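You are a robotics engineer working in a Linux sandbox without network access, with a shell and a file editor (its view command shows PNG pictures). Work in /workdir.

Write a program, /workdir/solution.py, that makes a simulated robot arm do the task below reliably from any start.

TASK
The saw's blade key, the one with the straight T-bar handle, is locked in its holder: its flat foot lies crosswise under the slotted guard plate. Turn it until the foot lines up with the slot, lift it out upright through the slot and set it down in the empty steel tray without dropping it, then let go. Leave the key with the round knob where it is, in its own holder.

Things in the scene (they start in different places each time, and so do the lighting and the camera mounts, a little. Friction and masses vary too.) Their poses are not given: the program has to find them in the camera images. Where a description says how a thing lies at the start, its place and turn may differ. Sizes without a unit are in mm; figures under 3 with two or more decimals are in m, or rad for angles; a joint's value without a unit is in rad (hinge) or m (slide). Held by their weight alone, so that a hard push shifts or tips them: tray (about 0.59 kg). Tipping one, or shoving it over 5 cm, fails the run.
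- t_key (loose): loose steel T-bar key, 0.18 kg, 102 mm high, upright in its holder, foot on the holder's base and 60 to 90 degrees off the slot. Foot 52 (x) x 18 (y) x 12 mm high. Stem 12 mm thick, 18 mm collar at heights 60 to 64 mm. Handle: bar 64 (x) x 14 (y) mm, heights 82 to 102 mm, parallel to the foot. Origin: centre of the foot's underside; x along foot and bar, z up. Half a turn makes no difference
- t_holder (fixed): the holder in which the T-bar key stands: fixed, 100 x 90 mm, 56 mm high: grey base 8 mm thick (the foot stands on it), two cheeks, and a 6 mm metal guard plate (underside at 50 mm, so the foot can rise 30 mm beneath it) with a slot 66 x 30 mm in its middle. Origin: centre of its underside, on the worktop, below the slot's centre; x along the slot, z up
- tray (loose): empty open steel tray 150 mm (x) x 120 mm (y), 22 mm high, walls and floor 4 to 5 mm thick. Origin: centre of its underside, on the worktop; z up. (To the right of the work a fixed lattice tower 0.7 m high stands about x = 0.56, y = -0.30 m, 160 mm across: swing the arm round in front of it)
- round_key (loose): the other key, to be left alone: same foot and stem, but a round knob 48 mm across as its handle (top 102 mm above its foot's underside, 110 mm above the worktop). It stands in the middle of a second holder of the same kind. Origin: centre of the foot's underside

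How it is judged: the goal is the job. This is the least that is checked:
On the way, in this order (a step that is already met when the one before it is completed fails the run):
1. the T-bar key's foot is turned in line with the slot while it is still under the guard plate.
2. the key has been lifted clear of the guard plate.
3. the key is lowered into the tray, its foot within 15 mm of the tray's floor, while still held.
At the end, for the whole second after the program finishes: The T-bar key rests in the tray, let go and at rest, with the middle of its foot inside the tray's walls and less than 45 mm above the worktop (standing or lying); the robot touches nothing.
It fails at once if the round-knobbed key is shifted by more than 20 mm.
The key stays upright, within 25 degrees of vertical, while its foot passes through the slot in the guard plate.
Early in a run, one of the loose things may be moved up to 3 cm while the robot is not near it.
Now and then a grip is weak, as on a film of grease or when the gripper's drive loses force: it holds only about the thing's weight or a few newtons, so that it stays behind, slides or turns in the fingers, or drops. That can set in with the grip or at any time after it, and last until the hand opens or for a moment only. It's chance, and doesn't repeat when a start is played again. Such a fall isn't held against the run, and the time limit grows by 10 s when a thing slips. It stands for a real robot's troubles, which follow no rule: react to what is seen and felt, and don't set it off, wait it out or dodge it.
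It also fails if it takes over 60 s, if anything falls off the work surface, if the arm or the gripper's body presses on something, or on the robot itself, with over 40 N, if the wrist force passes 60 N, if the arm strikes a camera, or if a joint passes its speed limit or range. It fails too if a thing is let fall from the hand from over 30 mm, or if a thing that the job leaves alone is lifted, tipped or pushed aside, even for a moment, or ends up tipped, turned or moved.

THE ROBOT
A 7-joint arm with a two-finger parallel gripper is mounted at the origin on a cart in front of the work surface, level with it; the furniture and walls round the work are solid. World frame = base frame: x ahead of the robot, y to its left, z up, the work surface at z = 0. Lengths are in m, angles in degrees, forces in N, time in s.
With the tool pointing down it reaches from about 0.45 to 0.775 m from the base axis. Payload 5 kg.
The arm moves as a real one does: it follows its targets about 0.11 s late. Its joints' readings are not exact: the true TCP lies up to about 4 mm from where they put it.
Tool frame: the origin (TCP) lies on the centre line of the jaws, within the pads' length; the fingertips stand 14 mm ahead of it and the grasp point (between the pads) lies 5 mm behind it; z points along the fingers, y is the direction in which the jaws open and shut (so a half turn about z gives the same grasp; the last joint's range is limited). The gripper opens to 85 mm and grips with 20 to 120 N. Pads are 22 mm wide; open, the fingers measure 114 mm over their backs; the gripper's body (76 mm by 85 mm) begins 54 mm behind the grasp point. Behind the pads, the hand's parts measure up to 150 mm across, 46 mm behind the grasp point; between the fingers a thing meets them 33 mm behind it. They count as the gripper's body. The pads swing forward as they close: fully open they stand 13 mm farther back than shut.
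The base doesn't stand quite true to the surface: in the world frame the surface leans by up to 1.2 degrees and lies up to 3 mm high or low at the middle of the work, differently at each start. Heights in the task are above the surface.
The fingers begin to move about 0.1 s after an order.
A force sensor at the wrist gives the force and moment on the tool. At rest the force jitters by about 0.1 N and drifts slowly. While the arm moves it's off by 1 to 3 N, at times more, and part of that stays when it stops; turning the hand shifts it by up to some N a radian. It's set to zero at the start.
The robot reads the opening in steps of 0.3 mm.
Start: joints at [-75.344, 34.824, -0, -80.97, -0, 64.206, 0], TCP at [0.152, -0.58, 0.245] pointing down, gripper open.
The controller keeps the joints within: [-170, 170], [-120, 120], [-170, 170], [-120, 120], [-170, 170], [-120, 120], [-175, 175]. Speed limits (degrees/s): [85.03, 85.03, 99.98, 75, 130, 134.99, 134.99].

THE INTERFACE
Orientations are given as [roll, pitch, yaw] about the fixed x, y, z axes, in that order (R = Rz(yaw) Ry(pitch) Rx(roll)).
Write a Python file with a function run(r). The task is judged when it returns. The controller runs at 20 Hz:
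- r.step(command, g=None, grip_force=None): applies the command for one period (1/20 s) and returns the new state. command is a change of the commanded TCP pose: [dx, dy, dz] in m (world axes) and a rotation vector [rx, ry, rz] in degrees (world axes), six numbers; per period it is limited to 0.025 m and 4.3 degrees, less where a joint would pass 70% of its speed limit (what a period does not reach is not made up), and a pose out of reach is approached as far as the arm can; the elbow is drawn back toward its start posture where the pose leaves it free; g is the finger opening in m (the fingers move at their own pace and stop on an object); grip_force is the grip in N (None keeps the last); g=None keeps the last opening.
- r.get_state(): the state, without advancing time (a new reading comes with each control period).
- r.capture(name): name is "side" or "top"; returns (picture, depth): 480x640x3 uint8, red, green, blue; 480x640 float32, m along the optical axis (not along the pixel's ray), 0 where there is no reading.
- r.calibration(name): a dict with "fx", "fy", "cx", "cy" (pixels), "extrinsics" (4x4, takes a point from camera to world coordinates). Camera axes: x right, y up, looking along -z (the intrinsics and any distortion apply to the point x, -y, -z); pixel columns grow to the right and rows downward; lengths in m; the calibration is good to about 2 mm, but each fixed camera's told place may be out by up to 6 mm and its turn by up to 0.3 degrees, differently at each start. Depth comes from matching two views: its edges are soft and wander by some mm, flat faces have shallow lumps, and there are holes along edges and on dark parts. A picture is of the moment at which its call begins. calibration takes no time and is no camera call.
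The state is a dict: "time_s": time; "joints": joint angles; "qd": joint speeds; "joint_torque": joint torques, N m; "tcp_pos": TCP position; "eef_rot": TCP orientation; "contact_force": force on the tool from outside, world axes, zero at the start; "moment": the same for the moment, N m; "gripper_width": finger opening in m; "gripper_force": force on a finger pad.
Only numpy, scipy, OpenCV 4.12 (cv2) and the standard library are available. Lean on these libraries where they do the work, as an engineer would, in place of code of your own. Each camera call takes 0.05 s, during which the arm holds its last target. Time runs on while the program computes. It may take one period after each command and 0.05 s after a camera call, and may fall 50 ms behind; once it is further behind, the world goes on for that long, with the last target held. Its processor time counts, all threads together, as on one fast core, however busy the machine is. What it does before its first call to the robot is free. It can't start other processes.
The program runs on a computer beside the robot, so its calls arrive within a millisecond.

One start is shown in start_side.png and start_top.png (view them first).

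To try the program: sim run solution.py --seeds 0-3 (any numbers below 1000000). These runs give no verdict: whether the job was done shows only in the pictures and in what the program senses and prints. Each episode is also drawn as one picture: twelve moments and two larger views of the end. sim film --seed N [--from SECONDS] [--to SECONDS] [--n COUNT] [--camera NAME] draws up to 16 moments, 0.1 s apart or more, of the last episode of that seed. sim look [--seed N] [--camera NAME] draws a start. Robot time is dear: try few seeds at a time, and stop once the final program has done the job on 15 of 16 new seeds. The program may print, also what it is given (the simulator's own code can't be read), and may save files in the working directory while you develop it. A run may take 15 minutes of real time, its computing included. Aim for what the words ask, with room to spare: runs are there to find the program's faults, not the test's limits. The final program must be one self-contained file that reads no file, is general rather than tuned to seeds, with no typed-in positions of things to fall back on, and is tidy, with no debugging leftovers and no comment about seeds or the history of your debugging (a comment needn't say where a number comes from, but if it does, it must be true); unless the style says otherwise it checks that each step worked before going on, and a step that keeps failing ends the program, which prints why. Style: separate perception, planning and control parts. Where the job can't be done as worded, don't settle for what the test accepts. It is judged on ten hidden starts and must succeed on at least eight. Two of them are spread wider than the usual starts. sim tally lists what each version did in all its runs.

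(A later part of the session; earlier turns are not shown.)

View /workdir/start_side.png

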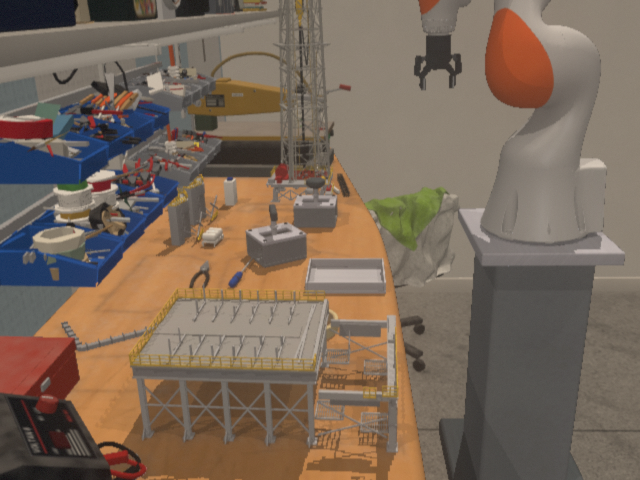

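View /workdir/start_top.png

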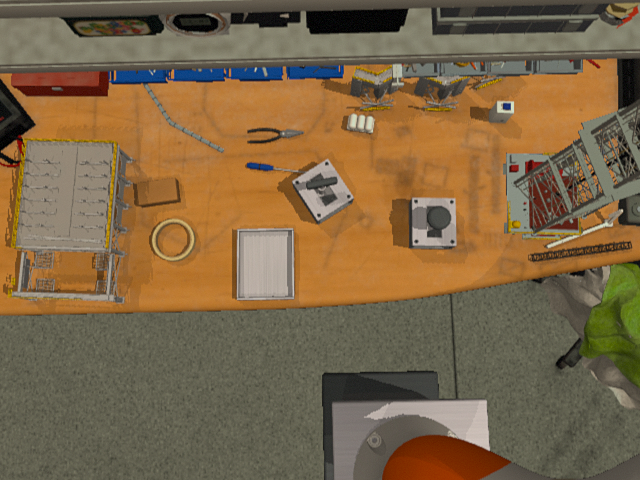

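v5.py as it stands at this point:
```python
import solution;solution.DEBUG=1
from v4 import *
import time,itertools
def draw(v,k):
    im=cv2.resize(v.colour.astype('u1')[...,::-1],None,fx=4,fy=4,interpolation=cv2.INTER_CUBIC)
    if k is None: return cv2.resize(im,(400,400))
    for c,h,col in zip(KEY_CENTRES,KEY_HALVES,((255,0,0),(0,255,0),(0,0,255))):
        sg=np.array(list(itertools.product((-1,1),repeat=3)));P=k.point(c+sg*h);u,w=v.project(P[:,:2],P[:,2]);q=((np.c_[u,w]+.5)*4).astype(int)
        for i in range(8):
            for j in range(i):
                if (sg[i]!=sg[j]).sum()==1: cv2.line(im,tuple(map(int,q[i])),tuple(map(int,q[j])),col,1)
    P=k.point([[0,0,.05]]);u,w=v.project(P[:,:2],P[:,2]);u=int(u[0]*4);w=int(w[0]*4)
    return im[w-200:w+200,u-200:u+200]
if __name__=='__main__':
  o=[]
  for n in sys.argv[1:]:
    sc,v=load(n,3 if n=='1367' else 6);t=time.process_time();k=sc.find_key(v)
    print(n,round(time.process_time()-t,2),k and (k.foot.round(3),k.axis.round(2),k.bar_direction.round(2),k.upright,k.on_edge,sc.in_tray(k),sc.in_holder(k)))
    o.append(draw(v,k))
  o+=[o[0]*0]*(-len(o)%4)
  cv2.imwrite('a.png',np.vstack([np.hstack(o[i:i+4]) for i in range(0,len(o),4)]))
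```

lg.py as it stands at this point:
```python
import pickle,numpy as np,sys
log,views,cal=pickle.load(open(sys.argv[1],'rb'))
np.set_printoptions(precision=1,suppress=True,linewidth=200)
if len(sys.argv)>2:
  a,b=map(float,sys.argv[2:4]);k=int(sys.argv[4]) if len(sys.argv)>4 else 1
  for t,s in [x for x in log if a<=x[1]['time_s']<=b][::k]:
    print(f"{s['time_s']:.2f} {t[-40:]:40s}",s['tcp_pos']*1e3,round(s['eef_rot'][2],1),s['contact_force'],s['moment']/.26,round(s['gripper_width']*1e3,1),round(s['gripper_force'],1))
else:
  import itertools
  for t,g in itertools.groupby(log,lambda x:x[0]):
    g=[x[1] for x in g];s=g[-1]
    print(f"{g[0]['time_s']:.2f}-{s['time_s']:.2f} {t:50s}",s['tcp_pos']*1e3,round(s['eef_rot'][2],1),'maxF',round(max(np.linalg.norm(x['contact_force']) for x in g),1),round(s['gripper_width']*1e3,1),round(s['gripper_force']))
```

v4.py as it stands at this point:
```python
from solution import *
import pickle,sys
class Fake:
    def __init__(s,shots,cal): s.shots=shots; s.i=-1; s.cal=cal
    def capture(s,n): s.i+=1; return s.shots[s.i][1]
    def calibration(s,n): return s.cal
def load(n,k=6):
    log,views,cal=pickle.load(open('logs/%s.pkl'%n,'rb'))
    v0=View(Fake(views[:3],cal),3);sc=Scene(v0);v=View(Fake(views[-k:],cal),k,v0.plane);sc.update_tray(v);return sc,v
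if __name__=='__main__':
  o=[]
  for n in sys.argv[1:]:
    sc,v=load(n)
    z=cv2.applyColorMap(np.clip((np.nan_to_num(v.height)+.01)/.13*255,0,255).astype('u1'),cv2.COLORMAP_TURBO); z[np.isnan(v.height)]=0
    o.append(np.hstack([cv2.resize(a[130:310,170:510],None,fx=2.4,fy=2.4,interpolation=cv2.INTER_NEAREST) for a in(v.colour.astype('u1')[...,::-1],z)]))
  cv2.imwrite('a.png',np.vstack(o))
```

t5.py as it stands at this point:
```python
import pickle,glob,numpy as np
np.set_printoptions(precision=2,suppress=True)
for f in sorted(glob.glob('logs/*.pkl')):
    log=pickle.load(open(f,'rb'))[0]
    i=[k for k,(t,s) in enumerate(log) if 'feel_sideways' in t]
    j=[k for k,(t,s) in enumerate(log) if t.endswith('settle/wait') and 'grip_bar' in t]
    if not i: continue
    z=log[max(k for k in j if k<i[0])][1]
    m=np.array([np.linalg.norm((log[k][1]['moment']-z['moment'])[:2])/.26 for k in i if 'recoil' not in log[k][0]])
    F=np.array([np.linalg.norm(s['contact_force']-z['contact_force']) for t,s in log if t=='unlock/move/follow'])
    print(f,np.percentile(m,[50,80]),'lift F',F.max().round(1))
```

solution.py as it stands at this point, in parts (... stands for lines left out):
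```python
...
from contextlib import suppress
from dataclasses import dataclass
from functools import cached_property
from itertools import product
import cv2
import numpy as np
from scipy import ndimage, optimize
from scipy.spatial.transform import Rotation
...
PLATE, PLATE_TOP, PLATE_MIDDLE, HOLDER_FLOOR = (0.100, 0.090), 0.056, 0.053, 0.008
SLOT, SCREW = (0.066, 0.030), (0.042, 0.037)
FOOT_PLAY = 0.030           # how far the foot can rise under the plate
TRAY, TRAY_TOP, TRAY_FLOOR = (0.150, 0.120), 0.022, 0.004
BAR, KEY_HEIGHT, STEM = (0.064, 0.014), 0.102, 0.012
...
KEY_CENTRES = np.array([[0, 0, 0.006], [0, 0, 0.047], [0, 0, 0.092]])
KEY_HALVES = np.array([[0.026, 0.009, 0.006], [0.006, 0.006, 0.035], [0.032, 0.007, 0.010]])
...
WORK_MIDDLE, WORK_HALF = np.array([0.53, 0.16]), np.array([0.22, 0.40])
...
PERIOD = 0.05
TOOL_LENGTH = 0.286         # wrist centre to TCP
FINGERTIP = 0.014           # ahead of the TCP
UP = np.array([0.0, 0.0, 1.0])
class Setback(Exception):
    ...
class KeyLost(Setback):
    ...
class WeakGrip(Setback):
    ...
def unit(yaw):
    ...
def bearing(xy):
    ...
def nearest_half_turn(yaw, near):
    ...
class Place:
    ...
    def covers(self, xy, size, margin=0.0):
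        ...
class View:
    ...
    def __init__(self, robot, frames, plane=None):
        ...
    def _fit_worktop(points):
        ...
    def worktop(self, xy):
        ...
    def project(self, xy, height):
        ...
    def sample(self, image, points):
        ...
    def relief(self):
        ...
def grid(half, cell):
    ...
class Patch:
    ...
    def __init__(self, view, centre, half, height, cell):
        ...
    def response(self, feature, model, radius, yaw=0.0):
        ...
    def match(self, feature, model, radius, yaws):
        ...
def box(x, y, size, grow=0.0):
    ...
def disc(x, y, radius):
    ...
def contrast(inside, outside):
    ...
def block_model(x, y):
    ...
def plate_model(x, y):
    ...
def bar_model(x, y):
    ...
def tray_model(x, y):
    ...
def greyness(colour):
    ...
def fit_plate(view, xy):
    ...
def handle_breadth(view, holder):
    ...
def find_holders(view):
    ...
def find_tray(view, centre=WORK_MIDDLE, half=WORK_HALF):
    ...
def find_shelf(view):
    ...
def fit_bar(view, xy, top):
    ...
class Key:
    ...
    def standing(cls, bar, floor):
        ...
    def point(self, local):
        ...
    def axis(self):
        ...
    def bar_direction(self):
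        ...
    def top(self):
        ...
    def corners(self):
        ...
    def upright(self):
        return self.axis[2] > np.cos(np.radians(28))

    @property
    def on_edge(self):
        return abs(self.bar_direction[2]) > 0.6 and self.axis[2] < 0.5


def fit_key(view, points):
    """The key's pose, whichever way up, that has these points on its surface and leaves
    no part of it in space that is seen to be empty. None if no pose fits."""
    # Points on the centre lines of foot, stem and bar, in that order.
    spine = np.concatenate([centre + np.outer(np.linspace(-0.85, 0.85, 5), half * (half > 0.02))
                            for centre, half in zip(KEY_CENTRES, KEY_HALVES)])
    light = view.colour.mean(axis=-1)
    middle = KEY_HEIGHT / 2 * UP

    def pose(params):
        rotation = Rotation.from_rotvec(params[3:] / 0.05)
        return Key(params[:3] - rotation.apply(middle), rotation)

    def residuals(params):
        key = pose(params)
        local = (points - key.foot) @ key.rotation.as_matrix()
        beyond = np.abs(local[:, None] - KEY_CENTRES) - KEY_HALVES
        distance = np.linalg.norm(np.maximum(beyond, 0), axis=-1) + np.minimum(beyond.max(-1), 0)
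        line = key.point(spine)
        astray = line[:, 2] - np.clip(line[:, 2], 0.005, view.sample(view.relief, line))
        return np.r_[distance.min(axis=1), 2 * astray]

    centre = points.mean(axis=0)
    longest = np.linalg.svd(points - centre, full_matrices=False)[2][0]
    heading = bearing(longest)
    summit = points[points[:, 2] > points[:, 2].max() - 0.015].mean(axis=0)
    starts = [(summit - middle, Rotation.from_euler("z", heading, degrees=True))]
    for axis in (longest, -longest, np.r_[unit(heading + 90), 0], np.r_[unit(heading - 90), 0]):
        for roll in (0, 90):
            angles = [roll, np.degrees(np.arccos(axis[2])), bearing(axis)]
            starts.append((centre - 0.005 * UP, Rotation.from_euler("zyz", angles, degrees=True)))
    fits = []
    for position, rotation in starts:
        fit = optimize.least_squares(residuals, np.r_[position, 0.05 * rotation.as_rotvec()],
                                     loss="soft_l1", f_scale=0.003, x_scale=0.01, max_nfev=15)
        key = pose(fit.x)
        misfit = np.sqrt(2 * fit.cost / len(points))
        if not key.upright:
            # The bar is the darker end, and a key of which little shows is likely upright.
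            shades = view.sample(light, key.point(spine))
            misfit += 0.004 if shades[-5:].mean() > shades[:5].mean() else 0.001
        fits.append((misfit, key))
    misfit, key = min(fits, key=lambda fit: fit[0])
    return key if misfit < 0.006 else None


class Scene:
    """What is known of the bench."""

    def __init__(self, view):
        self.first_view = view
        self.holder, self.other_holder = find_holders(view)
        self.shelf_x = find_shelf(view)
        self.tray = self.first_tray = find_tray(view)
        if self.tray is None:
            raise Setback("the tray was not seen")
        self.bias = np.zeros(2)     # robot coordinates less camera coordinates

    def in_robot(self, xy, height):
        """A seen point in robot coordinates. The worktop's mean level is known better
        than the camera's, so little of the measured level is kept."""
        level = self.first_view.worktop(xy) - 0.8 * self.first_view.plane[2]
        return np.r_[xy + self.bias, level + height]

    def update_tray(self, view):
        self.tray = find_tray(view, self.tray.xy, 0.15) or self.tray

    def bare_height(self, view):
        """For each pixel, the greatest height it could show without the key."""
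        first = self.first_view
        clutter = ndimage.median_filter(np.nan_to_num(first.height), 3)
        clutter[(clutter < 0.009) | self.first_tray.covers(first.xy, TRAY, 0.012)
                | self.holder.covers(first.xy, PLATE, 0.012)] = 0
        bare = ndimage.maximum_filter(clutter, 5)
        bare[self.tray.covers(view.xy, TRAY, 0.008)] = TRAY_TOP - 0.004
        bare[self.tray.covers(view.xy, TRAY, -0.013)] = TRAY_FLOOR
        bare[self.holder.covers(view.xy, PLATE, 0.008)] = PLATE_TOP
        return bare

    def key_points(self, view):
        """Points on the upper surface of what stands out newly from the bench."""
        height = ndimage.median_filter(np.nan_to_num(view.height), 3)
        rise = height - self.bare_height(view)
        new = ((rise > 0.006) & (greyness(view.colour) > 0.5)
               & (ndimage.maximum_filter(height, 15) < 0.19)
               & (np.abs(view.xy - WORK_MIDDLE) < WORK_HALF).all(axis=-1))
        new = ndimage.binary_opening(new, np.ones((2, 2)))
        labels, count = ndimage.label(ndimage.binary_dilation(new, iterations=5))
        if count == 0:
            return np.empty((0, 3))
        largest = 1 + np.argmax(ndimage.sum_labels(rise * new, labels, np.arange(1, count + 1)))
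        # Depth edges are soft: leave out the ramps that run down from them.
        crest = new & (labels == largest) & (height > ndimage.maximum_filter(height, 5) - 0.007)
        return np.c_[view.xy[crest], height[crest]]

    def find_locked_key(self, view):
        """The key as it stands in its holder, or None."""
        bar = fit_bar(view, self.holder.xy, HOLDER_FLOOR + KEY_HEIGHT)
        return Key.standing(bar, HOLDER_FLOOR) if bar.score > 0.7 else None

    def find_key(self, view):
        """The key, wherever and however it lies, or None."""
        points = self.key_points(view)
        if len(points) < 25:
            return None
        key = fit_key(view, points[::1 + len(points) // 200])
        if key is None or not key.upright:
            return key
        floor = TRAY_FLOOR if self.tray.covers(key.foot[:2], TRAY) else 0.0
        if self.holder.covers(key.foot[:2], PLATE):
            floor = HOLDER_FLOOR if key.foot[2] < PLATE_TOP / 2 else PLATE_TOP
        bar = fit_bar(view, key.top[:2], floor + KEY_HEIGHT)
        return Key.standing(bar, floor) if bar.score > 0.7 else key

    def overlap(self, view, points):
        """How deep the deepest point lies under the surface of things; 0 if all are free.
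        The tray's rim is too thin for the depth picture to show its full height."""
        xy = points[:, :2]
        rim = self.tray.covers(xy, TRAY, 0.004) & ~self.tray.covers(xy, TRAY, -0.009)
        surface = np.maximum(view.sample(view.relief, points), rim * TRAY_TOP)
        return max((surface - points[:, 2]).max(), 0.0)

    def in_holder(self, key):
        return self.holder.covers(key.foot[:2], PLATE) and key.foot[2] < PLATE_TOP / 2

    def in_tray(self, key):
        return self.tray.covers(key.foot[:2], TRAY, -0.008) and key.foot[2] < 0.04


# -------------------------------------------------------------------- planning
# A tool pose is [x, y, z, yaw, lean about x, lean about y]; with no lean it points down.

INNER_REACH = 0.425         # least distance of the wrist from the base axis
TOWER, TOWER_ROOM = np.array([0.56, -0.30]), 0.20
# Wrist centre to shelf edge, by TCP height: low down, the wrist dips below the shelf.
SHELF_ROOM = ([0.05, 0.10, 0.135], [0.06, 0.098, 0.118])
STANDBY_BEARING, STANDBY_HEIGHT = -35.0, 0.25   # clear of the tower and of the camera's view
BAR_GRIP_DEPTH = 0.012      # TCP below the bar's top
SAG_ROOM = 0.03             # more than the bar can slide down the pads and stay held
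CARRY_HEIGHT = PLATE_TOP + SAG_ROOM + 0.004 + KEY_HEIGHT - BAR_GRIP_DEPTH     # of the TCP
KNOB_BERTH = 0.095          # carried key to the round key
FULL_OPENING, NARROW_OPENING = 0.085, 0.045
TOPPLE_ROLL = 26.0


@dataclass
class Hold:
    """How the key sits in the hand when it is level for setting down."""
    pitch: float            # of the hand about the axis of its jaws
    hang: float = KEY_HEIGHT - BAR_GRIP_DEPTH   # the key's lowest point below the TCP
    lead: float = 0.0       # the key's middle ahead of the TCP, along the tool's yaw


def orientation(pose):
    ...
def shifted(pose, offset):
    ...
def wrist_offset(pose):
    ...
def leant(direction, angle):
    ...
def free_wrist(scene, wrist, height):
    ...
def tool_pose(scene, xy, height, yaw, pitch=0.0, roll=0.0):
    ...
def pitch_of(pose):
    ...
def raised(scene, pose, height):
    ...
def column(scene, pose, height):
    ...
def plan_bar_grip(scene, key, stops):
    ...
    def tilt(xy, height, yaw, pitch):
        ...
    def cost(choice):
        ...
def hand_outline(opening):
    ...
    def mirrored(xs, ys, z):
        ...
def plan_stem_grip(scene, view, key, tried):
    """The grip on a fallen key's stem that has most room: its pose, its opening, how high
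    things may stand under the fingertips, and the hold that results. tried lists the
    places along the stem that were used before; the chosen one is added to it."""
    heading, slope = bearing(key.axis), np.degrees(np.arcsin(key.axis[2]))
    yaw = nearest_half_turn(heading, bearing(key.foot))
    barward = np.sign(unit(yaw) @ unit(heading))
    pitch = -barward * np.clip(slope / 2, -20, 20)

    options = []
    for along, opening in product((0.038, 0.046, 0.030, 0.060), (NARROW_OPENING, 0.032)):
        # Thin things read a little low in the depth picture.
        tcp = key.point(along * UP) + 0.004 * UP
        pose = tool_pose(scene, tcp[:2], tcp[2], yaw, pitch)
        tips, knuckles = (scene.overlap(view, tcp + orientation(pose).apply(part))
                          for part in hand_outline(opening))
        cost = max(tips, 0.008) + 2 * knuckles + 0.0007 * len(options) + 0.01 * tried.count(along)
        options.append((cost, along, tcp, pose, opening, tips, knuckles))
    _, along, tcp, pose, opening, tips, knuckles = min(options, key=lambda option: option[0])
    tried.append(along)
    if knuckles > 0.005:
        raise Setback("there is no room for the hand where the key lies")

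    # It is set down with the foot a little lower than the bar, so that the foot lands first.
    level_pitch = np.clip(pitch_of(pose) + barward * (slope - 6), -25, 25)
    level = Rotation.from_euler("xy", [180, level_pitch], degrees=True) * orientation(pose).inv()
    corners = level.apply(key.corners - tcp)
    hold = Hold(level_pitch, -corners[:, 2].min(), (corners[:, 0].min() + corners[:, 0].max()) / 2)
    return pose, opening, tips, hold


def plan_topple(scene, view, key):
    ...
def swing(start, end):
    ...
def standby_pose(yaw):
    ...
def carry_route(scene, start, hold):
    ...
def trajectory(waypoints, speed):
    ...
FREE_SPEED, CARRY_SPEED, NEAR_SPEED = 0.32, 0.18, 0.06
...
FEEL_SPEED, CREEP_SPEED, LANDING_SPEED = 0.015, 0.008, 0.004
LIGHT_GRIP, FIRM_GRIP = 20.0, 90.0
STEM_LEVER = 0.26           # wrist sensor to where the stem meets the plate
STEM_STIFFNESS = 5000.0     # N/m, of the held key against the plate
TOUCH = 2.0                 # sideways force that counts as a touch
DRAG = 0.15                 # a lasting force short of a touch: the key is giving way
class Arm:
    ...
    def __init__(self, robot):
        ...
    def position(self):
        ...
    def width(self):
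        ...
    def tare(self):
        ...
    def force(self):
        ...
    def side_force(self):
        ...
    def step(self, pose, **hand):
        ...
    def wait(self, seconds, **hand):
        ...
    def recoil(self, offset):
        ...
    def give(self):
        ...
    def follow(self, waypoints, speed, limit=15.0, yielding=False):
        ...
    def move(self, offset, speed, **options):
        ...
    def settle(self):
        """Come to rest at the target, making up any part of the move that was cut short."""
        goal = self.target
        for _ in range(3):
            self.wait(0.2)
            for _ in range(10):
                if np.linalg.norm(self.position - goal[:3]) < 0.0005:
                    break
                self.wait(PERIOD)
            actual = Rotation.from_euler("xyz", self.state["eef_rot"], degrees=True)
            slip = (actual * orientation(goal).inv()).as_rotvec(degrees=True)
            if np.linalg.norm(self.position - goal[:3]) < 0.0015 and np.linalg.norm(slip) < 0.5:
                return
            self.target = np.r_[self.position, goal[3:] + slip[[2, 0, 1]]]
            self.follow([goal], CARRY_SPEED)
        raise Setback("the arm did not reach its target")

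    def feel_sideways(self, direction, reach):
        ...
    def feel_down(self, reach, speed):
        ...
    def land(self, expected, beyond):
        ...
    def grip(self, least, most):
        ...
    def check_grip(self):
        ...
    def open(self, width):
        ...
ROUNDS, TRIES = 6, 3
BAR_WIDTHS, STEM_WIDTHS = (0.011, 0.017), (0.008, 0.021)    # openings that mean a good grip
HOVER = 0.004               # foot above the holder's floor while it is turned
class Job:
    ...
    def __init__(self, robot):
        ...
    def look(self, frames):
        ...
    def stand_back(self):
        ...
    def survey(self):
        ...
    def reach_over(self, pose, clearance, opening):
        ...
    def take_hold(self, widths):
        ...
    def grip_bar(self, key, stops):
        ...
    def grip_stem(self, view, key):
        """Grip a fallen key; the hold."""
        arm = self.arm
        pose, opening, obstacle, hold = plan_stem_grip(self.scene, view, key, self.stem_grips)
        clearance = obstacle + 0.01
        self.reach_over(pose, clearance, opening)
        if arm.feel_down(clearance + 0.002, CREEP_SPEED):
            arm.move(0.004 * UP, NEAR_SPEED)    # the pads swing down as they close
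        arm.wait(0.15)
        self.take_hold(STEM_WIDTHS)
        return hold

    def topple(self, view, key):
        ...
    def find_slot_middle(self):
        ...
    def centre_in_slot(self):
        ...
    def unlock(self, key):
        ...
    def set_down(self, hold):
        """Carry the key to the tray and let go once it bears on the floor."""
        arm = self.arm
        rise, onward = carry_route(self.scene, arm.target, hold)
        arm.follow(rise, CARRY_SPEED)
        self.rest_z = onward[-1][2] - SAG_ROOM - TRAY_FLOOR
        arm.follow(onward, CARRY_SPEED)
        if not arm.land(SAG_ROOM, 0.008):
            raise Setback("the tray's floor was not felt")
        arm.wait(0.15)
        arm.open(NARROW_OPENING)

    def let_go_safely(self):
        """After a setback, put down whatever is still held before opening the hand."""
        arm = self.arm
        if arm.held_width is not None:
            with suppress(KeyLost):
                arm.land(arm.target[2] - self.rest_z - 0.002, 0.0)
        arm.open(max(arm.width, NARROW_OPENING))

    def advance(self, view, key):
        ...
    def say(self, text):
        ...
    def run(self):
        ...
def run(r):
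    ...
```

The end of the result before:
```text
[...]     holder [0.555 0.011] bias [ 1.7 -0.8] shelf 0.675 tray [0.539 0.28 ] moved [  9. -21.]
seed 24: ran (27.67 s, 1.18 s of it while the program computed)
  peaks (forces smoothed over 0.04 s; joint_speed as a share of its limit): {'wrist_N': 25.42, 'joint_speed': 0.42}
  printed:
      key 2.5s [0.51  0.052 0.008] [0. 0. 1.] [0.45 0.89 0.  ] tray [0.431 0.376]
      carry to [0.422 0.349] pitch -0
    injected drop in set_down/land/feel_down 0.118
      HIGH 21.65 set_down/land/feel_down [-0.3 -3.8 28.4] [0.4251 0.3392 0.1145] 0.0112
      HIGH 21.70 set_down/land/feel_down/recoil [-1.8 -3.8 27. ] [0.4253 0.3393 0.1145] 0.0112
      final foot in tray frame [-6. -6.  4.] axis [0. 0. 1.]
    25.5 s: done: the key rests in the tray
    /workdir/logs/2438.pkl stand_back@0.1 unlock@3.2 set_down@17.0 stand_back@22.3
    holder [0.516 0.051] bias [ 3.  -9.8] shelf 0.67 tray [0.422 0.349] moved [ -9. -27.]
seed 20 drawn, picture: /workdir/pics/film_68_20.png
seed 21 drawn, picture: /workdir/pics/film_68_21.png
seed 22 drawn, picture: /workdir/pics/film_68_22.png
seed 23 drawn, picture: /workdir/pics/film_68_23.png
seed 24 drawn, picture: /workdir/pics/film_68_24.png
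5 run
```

```bash
cd /workdir; cat > v6.py <<'E'
from v5 import *
log,views,cal=pickle.load(open('logs/%s.pkl'%sys.argv[1],'rb'));T=float(sys.argv[2])
v0=View(Fake(views[:3],cal),3);sc=Scene(v0);sh=[x for x in views if x[0]>T][:6];v=View(Fake(sh,cal),6,v0.plane);sc.update_tray(v);k=sc.find_key(v)
np.set_printoptions(precision=3,suppress=True,linewidth=200)
print(k.foot,k.axis,k.bar_direction);print(plan_stem_grip(sc,v,k,[]))
a=draw(v,k);import copy;z=cv2.applyColorMap(np.clip((np.nan_to_num(v.height)+.01)/.13*255,0,255).astype('u1'),cv2.COLORMAP_TURBO);w=copy.copy(v);w.colour=z[...,::-1]
cv2.imwrite('a.png',cv2.resize(np.hstack([a,draw(w,k)]),None,fx=2,fy=2))
E
python3 v6.py 2406 21; python3 lg.py logs/2406.pkl | sed -n '/grip_stem/,/let_go/p' | head -14; python3 lg.py logs/2406.pkl 28.9 30.6 2; sim film --seed 21 --from 17.5 --to 34 --n 16
```

View /workdir/a.png

```text
[ 0.668  0.324 -0.001] [-0.455  0.445  0.771] [-0.4    0.672 -0.623]
(array([  0.641,   0.351,   0.049, -44.32 ,  13.828,  -2.036]), 0.045, np.float64(0.029294372167217187), Hold(pitch=np.float64(-25.0), hang=np.float64(0.0454578640126343), lead=np.float64(0.010009091695915562)))
22.88-22.88 grip_stem/reach_over                               [ 348.1 -243.7  250. ] -21.7 maxF 0.3 45.1 0
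22.93-26.77 grip_stem/reach_over/follow                        [636.4 344.7  89.1] -44.5 maxF 3.0 45.1 0
26.82-26.98 grip_stem/reach_over/settle/wait                   [636.3 344.8  88.4] -44.5 maxF 0.5 45.1 0
27.02-29.07 grip_stem/feel_down                                [636.4 344.9  72.5] -44.5 maxF 10.2 45.1 5
29.12-29.12 grip_stem/feel_down/recoil                         [636.4 344.9  72.4] -44.5 maxF 14.8 45.1 7
29.18-29.18 grip_stem/feel_down                                [636.3 344.9  73. ] -44.5 maxF 0.6 45.1 0
29.23-29.38 grip_stem/move/follow                              [636.3 344.9  75.1] -44.5 maxF 0.5 45.1 0
29.43-29.52 grip_stem/wait                                     [636.3 344.9  76.6] -44.5 maxF 0.5 45.1 0
29.57-29.98 grip_stem/take_hold/grip                           [636.6 344.2  76.7] -44.5 maxF 6.7 18.9 19
30.02-30.38 grip_stem/take_hold/grip/wait                      [636.3 343.5  76.6] -44.4 maxF 13.9 16.6 84
30.43-33.67 set_down/follow                                    [594.5  93.3  92.4] 6.0 maxF 69.8 12.9 99
33.73-33.73 set_down/follow/recoil                             [596.9  93.6  90.4] 6.0 maxF 61.7 12.9 98
33.77-33.92 let_go_safely/land/wait                            [595.   93.1  95.1] 6.0 maxF 4.4 12.9 91
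50.78-50.78 grip_stem/reach_over                               [ 348.1 -243.8  250. ] 4.8 maxF 0.6 45.1 0
28.93 grip_stem/feel_down                      [636.3 344.9  73.5] -44.5 [-0.1  0.   0.2] [-0.4  0.6  0. ] 45.1 0.0
29.02 grip_stem/feel_down                      [636.3 344.9  72.8] -44.5 [-0.2 -0.1  2.3] [-0.5  0.8 -0. ] 45.1 1.3
29.12 grip_stem/feel_down/recoil               [636.4 344.9  72.4] -44.5 [-3.9 -2.  14.1] [-2.1  3.5  0. ] 45.1 7.4
29.23 grip_stem/move/follow                    [636.4 345.   73.3] -44.5 [0.1 0.3 0.4] [-0.4  0.5  0. ] 45.1 0.0
29.32 grip_stem/move/follow                    [636.3 344.9  74. ] -44.5 [-0.2  0.1  0.1] [-0.4  0.6  0. ] 45.1 0.0
29.43 grip_stem/wait                           [636.4 344.9  76.1] -44.5 [ 0.1 -0.   0.5] [-0.4  0.6  0. ] 45.1 0.0
29.52 grip_stem/wait                           [636.3 344.9  76.6] -44.5 [0.  0.2 0.2] [-0.4  0.6 -0. ] 45.1 0.0
29.62 grip_stem/take_hold/grip                 [636.4 344.9  76.7] -44.5 [0.  0.2 0.1] [-0.4  0.6  0. ] 45.1 0.0
29.73 grip_stem/take_hold/grip                 [636.4 344.9  76.7] -44.5 [ 0.1  0.2 -0. ] [-0.4  0.5  0. ] 31.9 0.0
29.82 grip_stem/take_hold/grip                 [636.5 344.7  76.8] -44.5 [ 1.3 -6.   2.5] [-5.3 -0.9  0.7] 19.2 19.4
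29.93 grip_stem/take_hold/grip                 [636.6 344.3  76.7] -44.5 [ 0.2 -5.2  2.6] [-5.  -0.   0.7] 19.2 19.1
30.02 grip_stem/take_hold/grip/wait            [636.4 343.8  76.7] -44.5 [ -4.2 -10.9   7.1] [-9.6  3.4  2.9] 16.6 84.2
30.12 grip_stem/take_hold/grip/wait            [636.3 343.6  76.6] -44.4 [ -4.5 -10.9   7.3] [-9.5  3.7  2.8] 16.6 84.0
30.23 grip_stem/take_hold/grip/wait            [636.3 343.6  76.7] -44.4 [ -4.7 -10.5   7.3] [-9.3  3.9  2.8] 16.6 84.0
30.32 grip_stem/take_hold/grip/wait            [636.3 343.6  76.6] -44.4 [ -4.7 -10.5   7.3] [-9.2  3.9  2.8] 16.6 84.0
30.43 set_down/follow                          [636.3 343.5  76.6] -44.4 [ -4.6 -10.2   7. ] [-9.   4.   2.8] 16.6 83.9
30.52 set_down/follow                          [636.2 343.4  77.2] -44.5 [-4.5 -9.8 -0.9] [-9.   4.4  2.7] 16.6 84.0
picture: /workdir/pics/part_1_21.png
```

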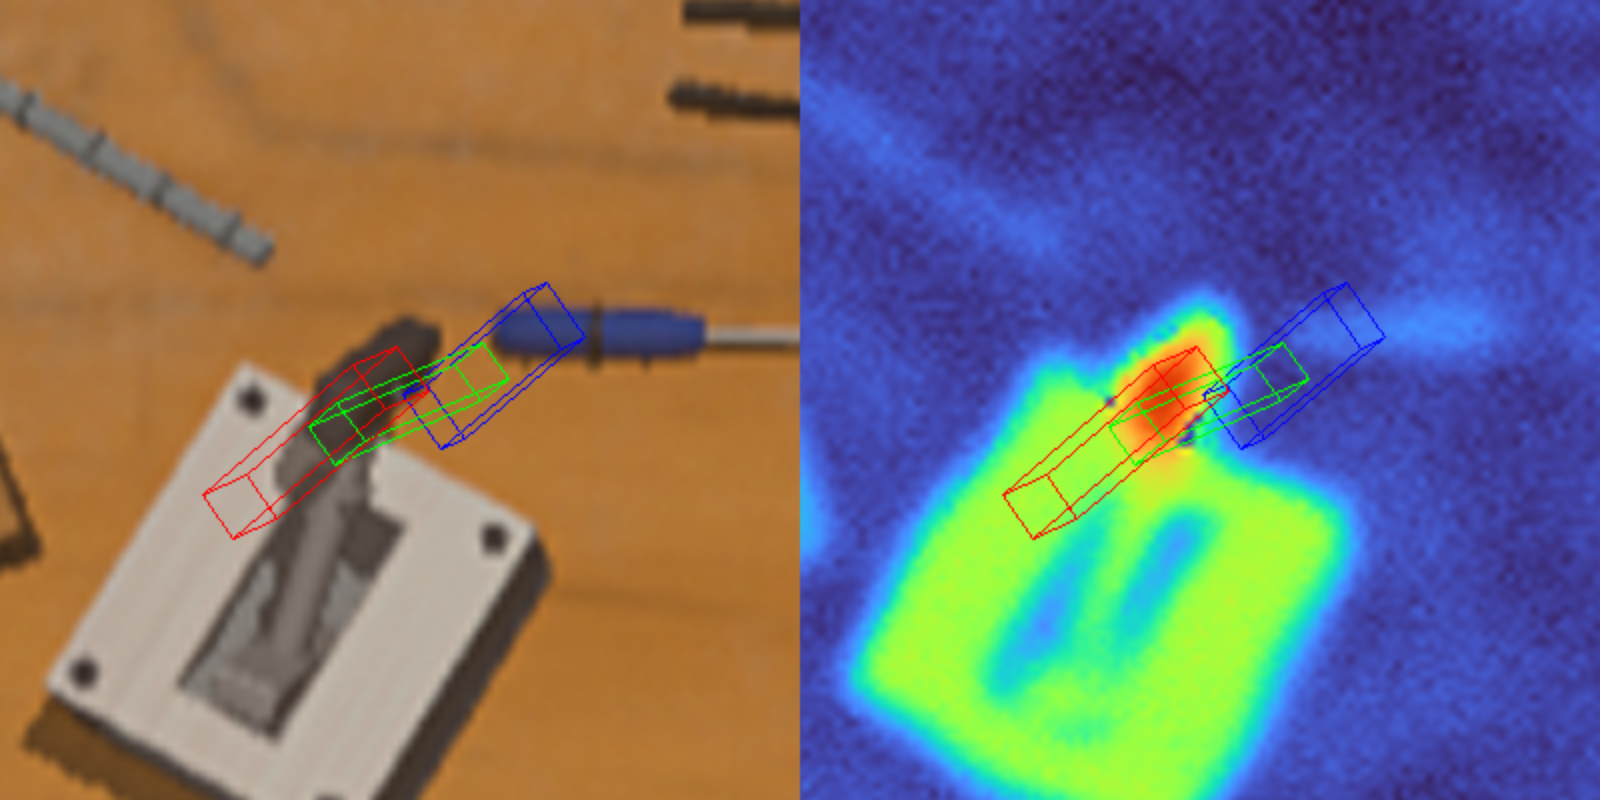

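```bash
cd /workdir; python3 - <<'E'
s=open('solution.py').read()
def rep(a,b):
    global s
    assert s.count(a)==1,a
    s=s.replace(a,b)
def between(a,b,new):
    global s
    i=s.index(a);j=s.index(b,i) if b else len(s);s=s[:i]+new+s[j:]
between("def fit_key","class Scene:",'''def key_guesses(points):
    """Rough poses (middle, rotation) for a key with these points on it."""
    def turned(roll, tilt, heading):
        return Rotation.from_euler("zyz", [roll, tilt, heading], degrees=True)

    centre = points.mean(axis=0)
    summit = points[points[:, 2] > points[:, 2].max() - 0.02].mean(axis=0)
    heading = bearing(np.linalg.svd(points - centre, full_matrices=False)[2][0])
    yield summit - KEY_HEIGHT / 2 * UP, turned(0, 0, heading)
    for roll, quarter in product((0, 90), range(4)):
        yield centre - 0.005 * UP, turned(roll, 90, heading + 90 * quarter)
        leaning = turned(roll, 45, heading + 90 * quarter)
        yield summit - leaning.apply(KEY_HEIGHT / 2 * UP), leaning


def fit_key(view, points):
    """The key's pose, whichever way up, that has these points on its surface and puts no
    part of it where empty space or bare wood is seen. None if no pose fits."""
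    # Points on the centre lines of foot, stem and bar, in that order.
    spine = np.concatenate([centre + np.outer(np.linspace(-0.85, 0.85, 5), half * (half > 0.02))
                            for centre, half in zip(KEY_CENTRES, KEY_HALVES)])
    pixel = view.camera[2, 3] / view.cal["fx"]
    into_wood = pixel * ndimage.distance_transform_edt(greyness(view.colour) < 0.5)
    light = view.colour.mean(axis=-1)
    lever = KEY_HEIGHT / 2

    def pose(params):
        rotation = Rotation.from_rotvec(params[3:] / lever)
        return Key(params[:3] - rotation.apply(lever * UP), rotation)

    def residuals(params):
        key = pose(params)
        local = (points - key.foot) @ key.rotation.as_matrix()
        beyond = np.abs(local[:, None] - KEY_CENTRES) - KEY_HALVES
        distance = np.linalg.norm(np.maximum(beyond, 0), axis=-1) + np.minimum(beyond.max(-1), 0)
        line = key.point(spine)
        astray = line[:, 2] - np.clip(line[:, 2], 0.005, view.sample(view.relief, line))
        return np.r_[distance.min(axis=1), 2 * astray, 4 * view.sample(into_wood, line)]

    fits = []
    for middle, rotation in key_guesses(points):
        fit = optimize.least_squares(residuals, np.r_[middle, lever * rotation.as_rotvec()],
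                                     loss="soft_l1", f_scale=0.003, x_scale=0.01, max_nfev=15)
        key = pose(fit.x)
        misfit = np.sqrt(2 * fit.cost / len(points))
        if not key.upright:
            # The bar is the darker end, and a key of which little shows is likely upright.
            shades = view.sample(light, key.point(spine))
            misfit += 0.004 if shades[-5:].mean() > shades[:5].mean() else 0.001
        fits.append((misfit, key))
    misfit, key = min(fits, key=lambda fit: fit[0])
    return key if misfit < 0.006 else None


''')
rep("along the tool's yaw\n","along the tool's yaw\n    foot_first: bool = True  # whether the middle of the foot comes close to the floor\n")
between("    hold = Hold(level_pitch","    return pose, opening",'''    low, high = corners.min(axis=0), corners.max(axis=0)
    hold = Hold(level_pitch, -low[2], (low[0] + high[0]) / 2,
                level.apply(key.foot - tcp)[2] - low[2] < 0.014)
''')
rep('''        self.take_hold(STEM_WIDTHS)
''','''        self.take_hold(STEM_WIDTHS)
        hold.hang += arm.target[2] - pose[2]
''')
between("        if not arm.land(SAG_ROOM","    def let_go_safely",'''        if not arm.land(SAG_ROOM, 0.012):
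            raise Setback("the tray's floor was not felt")
        early = arm.position[2] - (onward[-1][2] - SAG_ROOM)
        arm.wait(0.15)
        arm.open(NARROW_OPENING)
        if early > 0.012 or not hold.foot_first:
            raise Setback("the key did not come down on its foot under control")

''')
rep('''            if np.linalg.norm(self.position - goal[:3]) < 0.0005:''','''            if np.linalg.norm(self.position - goal[:3]) < 0.0005:''')
open('solution.py','w').write(s)
E
cat > v7.py <<'E'
from v5 import *
import glob
np.set_printoptions(precision=2,suppress=True,linewidth=200)
o=[]
for f in sorted(glob.glob('logs/*.pkl')):
    log,views,cal=pickle.load(open(f,'rb'))
    G=[[views[0]]]
    for x in views[1:]:
        if x[0]-G[-1][-1][0]<.2:G[-1].append(x)
        else:G.append([x])
    G=[g for g in G[1:] if len(g)>=6]
    if not G: continue
    v0=View(Fake(views[:3],cal),3);sc=Scene(v0)
    for g in G:
        v=View(Fake(g,cal),6,v0.plane);sc.update_tray(v);t=time.process_time();k=sc.find_key(v)
        print(len(o),f[5:9],round(g[0][0]),round(time.process_time()-t,2),k and (k.axis,k.bar_direction,bool(k.upright),bool(k.on_edge),bool(sc.in_tray(k)),bool(sc.in_holder(k))))
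        im=cv2.resize(draw(v,k)[60:340,60:340],(210,210));cv2.putText(im,str(len(o)),(2,14),0,.5,(255,255,255));o.append(im)
o+=[o[0]*0]*(-len(o)%9)
cv2.imwrite('a.png',np.vstack([np.hstack(o[i:i+9]) for i in range(0,len(o),9)]))
E
python3 v7.py
```

View /workdir/a.png

```text
0 1511 28 0.49 (array([0., 0., 1.]), array([ 0.99, -0.16,  0.  ]), True, False, True, False)
1 1568 22 0.41 (array([-0.81, -0.58,  0.03]), array([ 0.58, -0.81,  0.02]), False, False, False, False)
2 1569 21 0.41 (array([ 0.91, -0.42, -0.03]), array([-0.02,  0.05, -1.  ]), False, True, False, False)
3 1570 14 0.49 (array([0., 0., 1.]), array([ 0.45, -0.89,  0.  ]), True, False, False, True)
4 1571 21 0.41 (array([ 0.11, -0.75,  0.65]), array([ 0.99,  0.14, -0.01]), False, False, False, False)
5 1604 23 0.44 (array([ 0.28, -0.96,  0.03]), array([0.96, 0.28, 0.04]), False, False, False, False)
6 1612 21 0.4 (array([-0.95, -0.3 ,  0.01]), array([ 0.09, -0.29, -0.95]), False, True, True, False)
7 1791 21 0.4 (array([ 0.11, -0.74,  0.66]), array([ 0.99,  0.12, -0.03]), False, False, False, False)
8 1791 42 0.41 (array([-0.95,  0.32,  0.05]), array([-0.32, -0.94, -0.07]), False, False, True, False)
9 1792 21 0.43 (array([ 0.85, -0.49,  0.2 ]), array([ 0.21, -0.04, -0.98]), False, True, False, False)
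10 1792 32 0.4 (array([ 0.94, -0.33,  0.02]), array([ 0.33,  0.94, -0.01]), False, False, False, False)
11 1792 44 0.41 (array([ 0.74, -0.67,  0.04]), array([ 0.67,  0.74, -0.08]), False, False, False, False)
12 1792 62 0.41 (array([ 1.  , -0.05, -0.02]), array([-0.05, -0.99, -0.11]), False, False, True, False)
13 1794 21 0.42 (array([0.51, 0.86, 0.01]), array([-0.86,  0.51,  0.01]), False, False, False, False)
14 1794 39 0.43 (array([ 1.  , -0.03, -0.01]), array([0.03, 1.  , 0.01]), False, False, True, False)
15 1795 23 0.42 (array([-0.76, -0.65,  0.04]), array([ 0.65, -0.76, -0.01]), False, False, False, False)
16 1795 40 0.4 (array([-1.  ,  0.08,  0.03]), array([-0.08, -0.99,  0.08]), False, False, True, False)
17 1829 24 0.41 (array([ 0.64, -0.77,  0.01]), array([0.77, 0.64, 0.02]), False, False, False, False)
18 1829 42 0.41 (array([0.98, 0.2 , 0.02]), array([ 0.2 , -0.98, -0.02]), False, False, True, False)
19 1986 21 0.4 (array([-0.67, -0.7 ,  0.25]), array([ 0.71, -0.7 , -0.07]), False, False, True, False)
20 1986 40 0.4 (array([-0.91,  0.42,  0.04]), array([ 0.41,  0.9 , -0.15]), False, False, True, False)
21 1988 23 0.43 (array([-0.46,  0.87,  0.17]), array([-0.89, -0.43, -0.16]), False, False, True, False)
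22 1988 42 0.44 (array([-0.97, -0.26,  0.02]), array([ 0.26, -0.96,  0.08]), False, False, True, False)
23 1993 21 0.44 (array([-0.53,  0.82,  0.23]), array([-0.84, -0.55,  0.03]), False, False, True, False)
24 1993 39 0.43 (array([-1.  , -0.07,  0.02]), array([ 0.07, -1.  ,  0.01]), False, False, True, False)
25 2021 21 0.39 (array([ 0.92, -0.4 , -0.01]), array([ 0.4 ,  0.91, -0.03]), False, False, False, False)
26 2021 37 0.4 (array([0.99, 0.17, 0.  ]), array([-0.17,  0.99,  0.04]), False, False, True, False)
27 2024 21 0.4 (array([-0.95, -0.3 ,  0.01]), array([ 0.3 , -0.95, -0.01]), False, False, False, False)
28 2024 36 0.41 (array([-1.  ,  0.  ,  0.02]), array([ 0.  ,  1.  , -0.03]), False, False, True, False)
29 2143 28 0.46 (array([0., 0., 1.]), array([ 0.99, -0.16,  0.  ]), True, False, True, False)
30 2146 27 0.49 (array([0., 0., 1.]), array([0.99, 0.16, 0.  ]), True, False, True, False)
31 2147 25 0.48 (array([0., 0., 1.]), array([ 0.99, -0.1 ,  0.  ]), True, False, True, False)
32 2149 29 0.49 (array([0., 0., 1.]), array([0.99, 0.1 , 0.  ]), True, False, True, False)
33 2176 26 0.46 (array([0., 0., 1.]), array([1.  , 0.05, 0.  ]), True, False, True, False)
34 2179 26 0.47 (array([0., 0., 1.]), array([0.99, 0.16, 0.  ]), True, False, True, False)
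35 2308 24 0.42 (array([ 1.  , -0.01, -0.07]), array([-0.07, -0.11, -0.99]), False, True, True, False)
36 2308 37 0.4 (array([ 0.83, -0.51, -0.24]), array([ 0.51,  0.86, -0.07]), False, False, True, False)
37 2378 24 0.38 (array([ 1.  , -0.02, -0.06]), array([-0.07, -0.13, -0.99]), False, True, True, False)
38 2378 36 0.41 (array([ 0.89, -0.4 , -0.22]), array([ 0.39,  0.92, -0.07]), False, False, True, False)
39 2378 55 0.4 (array([1.  , 0.07, 0.01]), array([-0.07,  1.  ,  0.06]), False, False, True, False)
40 2401 23 0.45 (array([0., 0., 1.]), array([ 0.99, -0.16,  0.  ]), True, False, True, False)
41 2404 26 0.49 (array([0., 0., 1.]), array([ 0.97, -0.26,  0.  ]), True, False, True, False)
42 2405 25 0.49 (array([0., 0., 1.]), array([ 0.99, -0.1 ,  0.  ]), True, False, True, False)
43 2406 22 0.35 (array([ 0.48, -0.27, -0.84]), array([-0.14,  0.92, -0.37]), False, False, False, False)
44 2406 38 0.42 (array([0.99, 0.08, 0.07]), array([-0.09,  0.35,  0.93]), False, True, True, False)
45 2406 50 0.4 (array([ 0.92, -0.39,  0.01]), array([ 0.39,  0.92, -0.02]), False, False, True, False)
46 2406 65 0.39 (array([ 0.99,  0.12, -0.01]), array([-0.12,  0.99, -0.03]), False, False, True, False)
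47 2438 26 0.46 (array([0., 0., 1.]), array([1., 0., 0.]), True, False, True, False)
```

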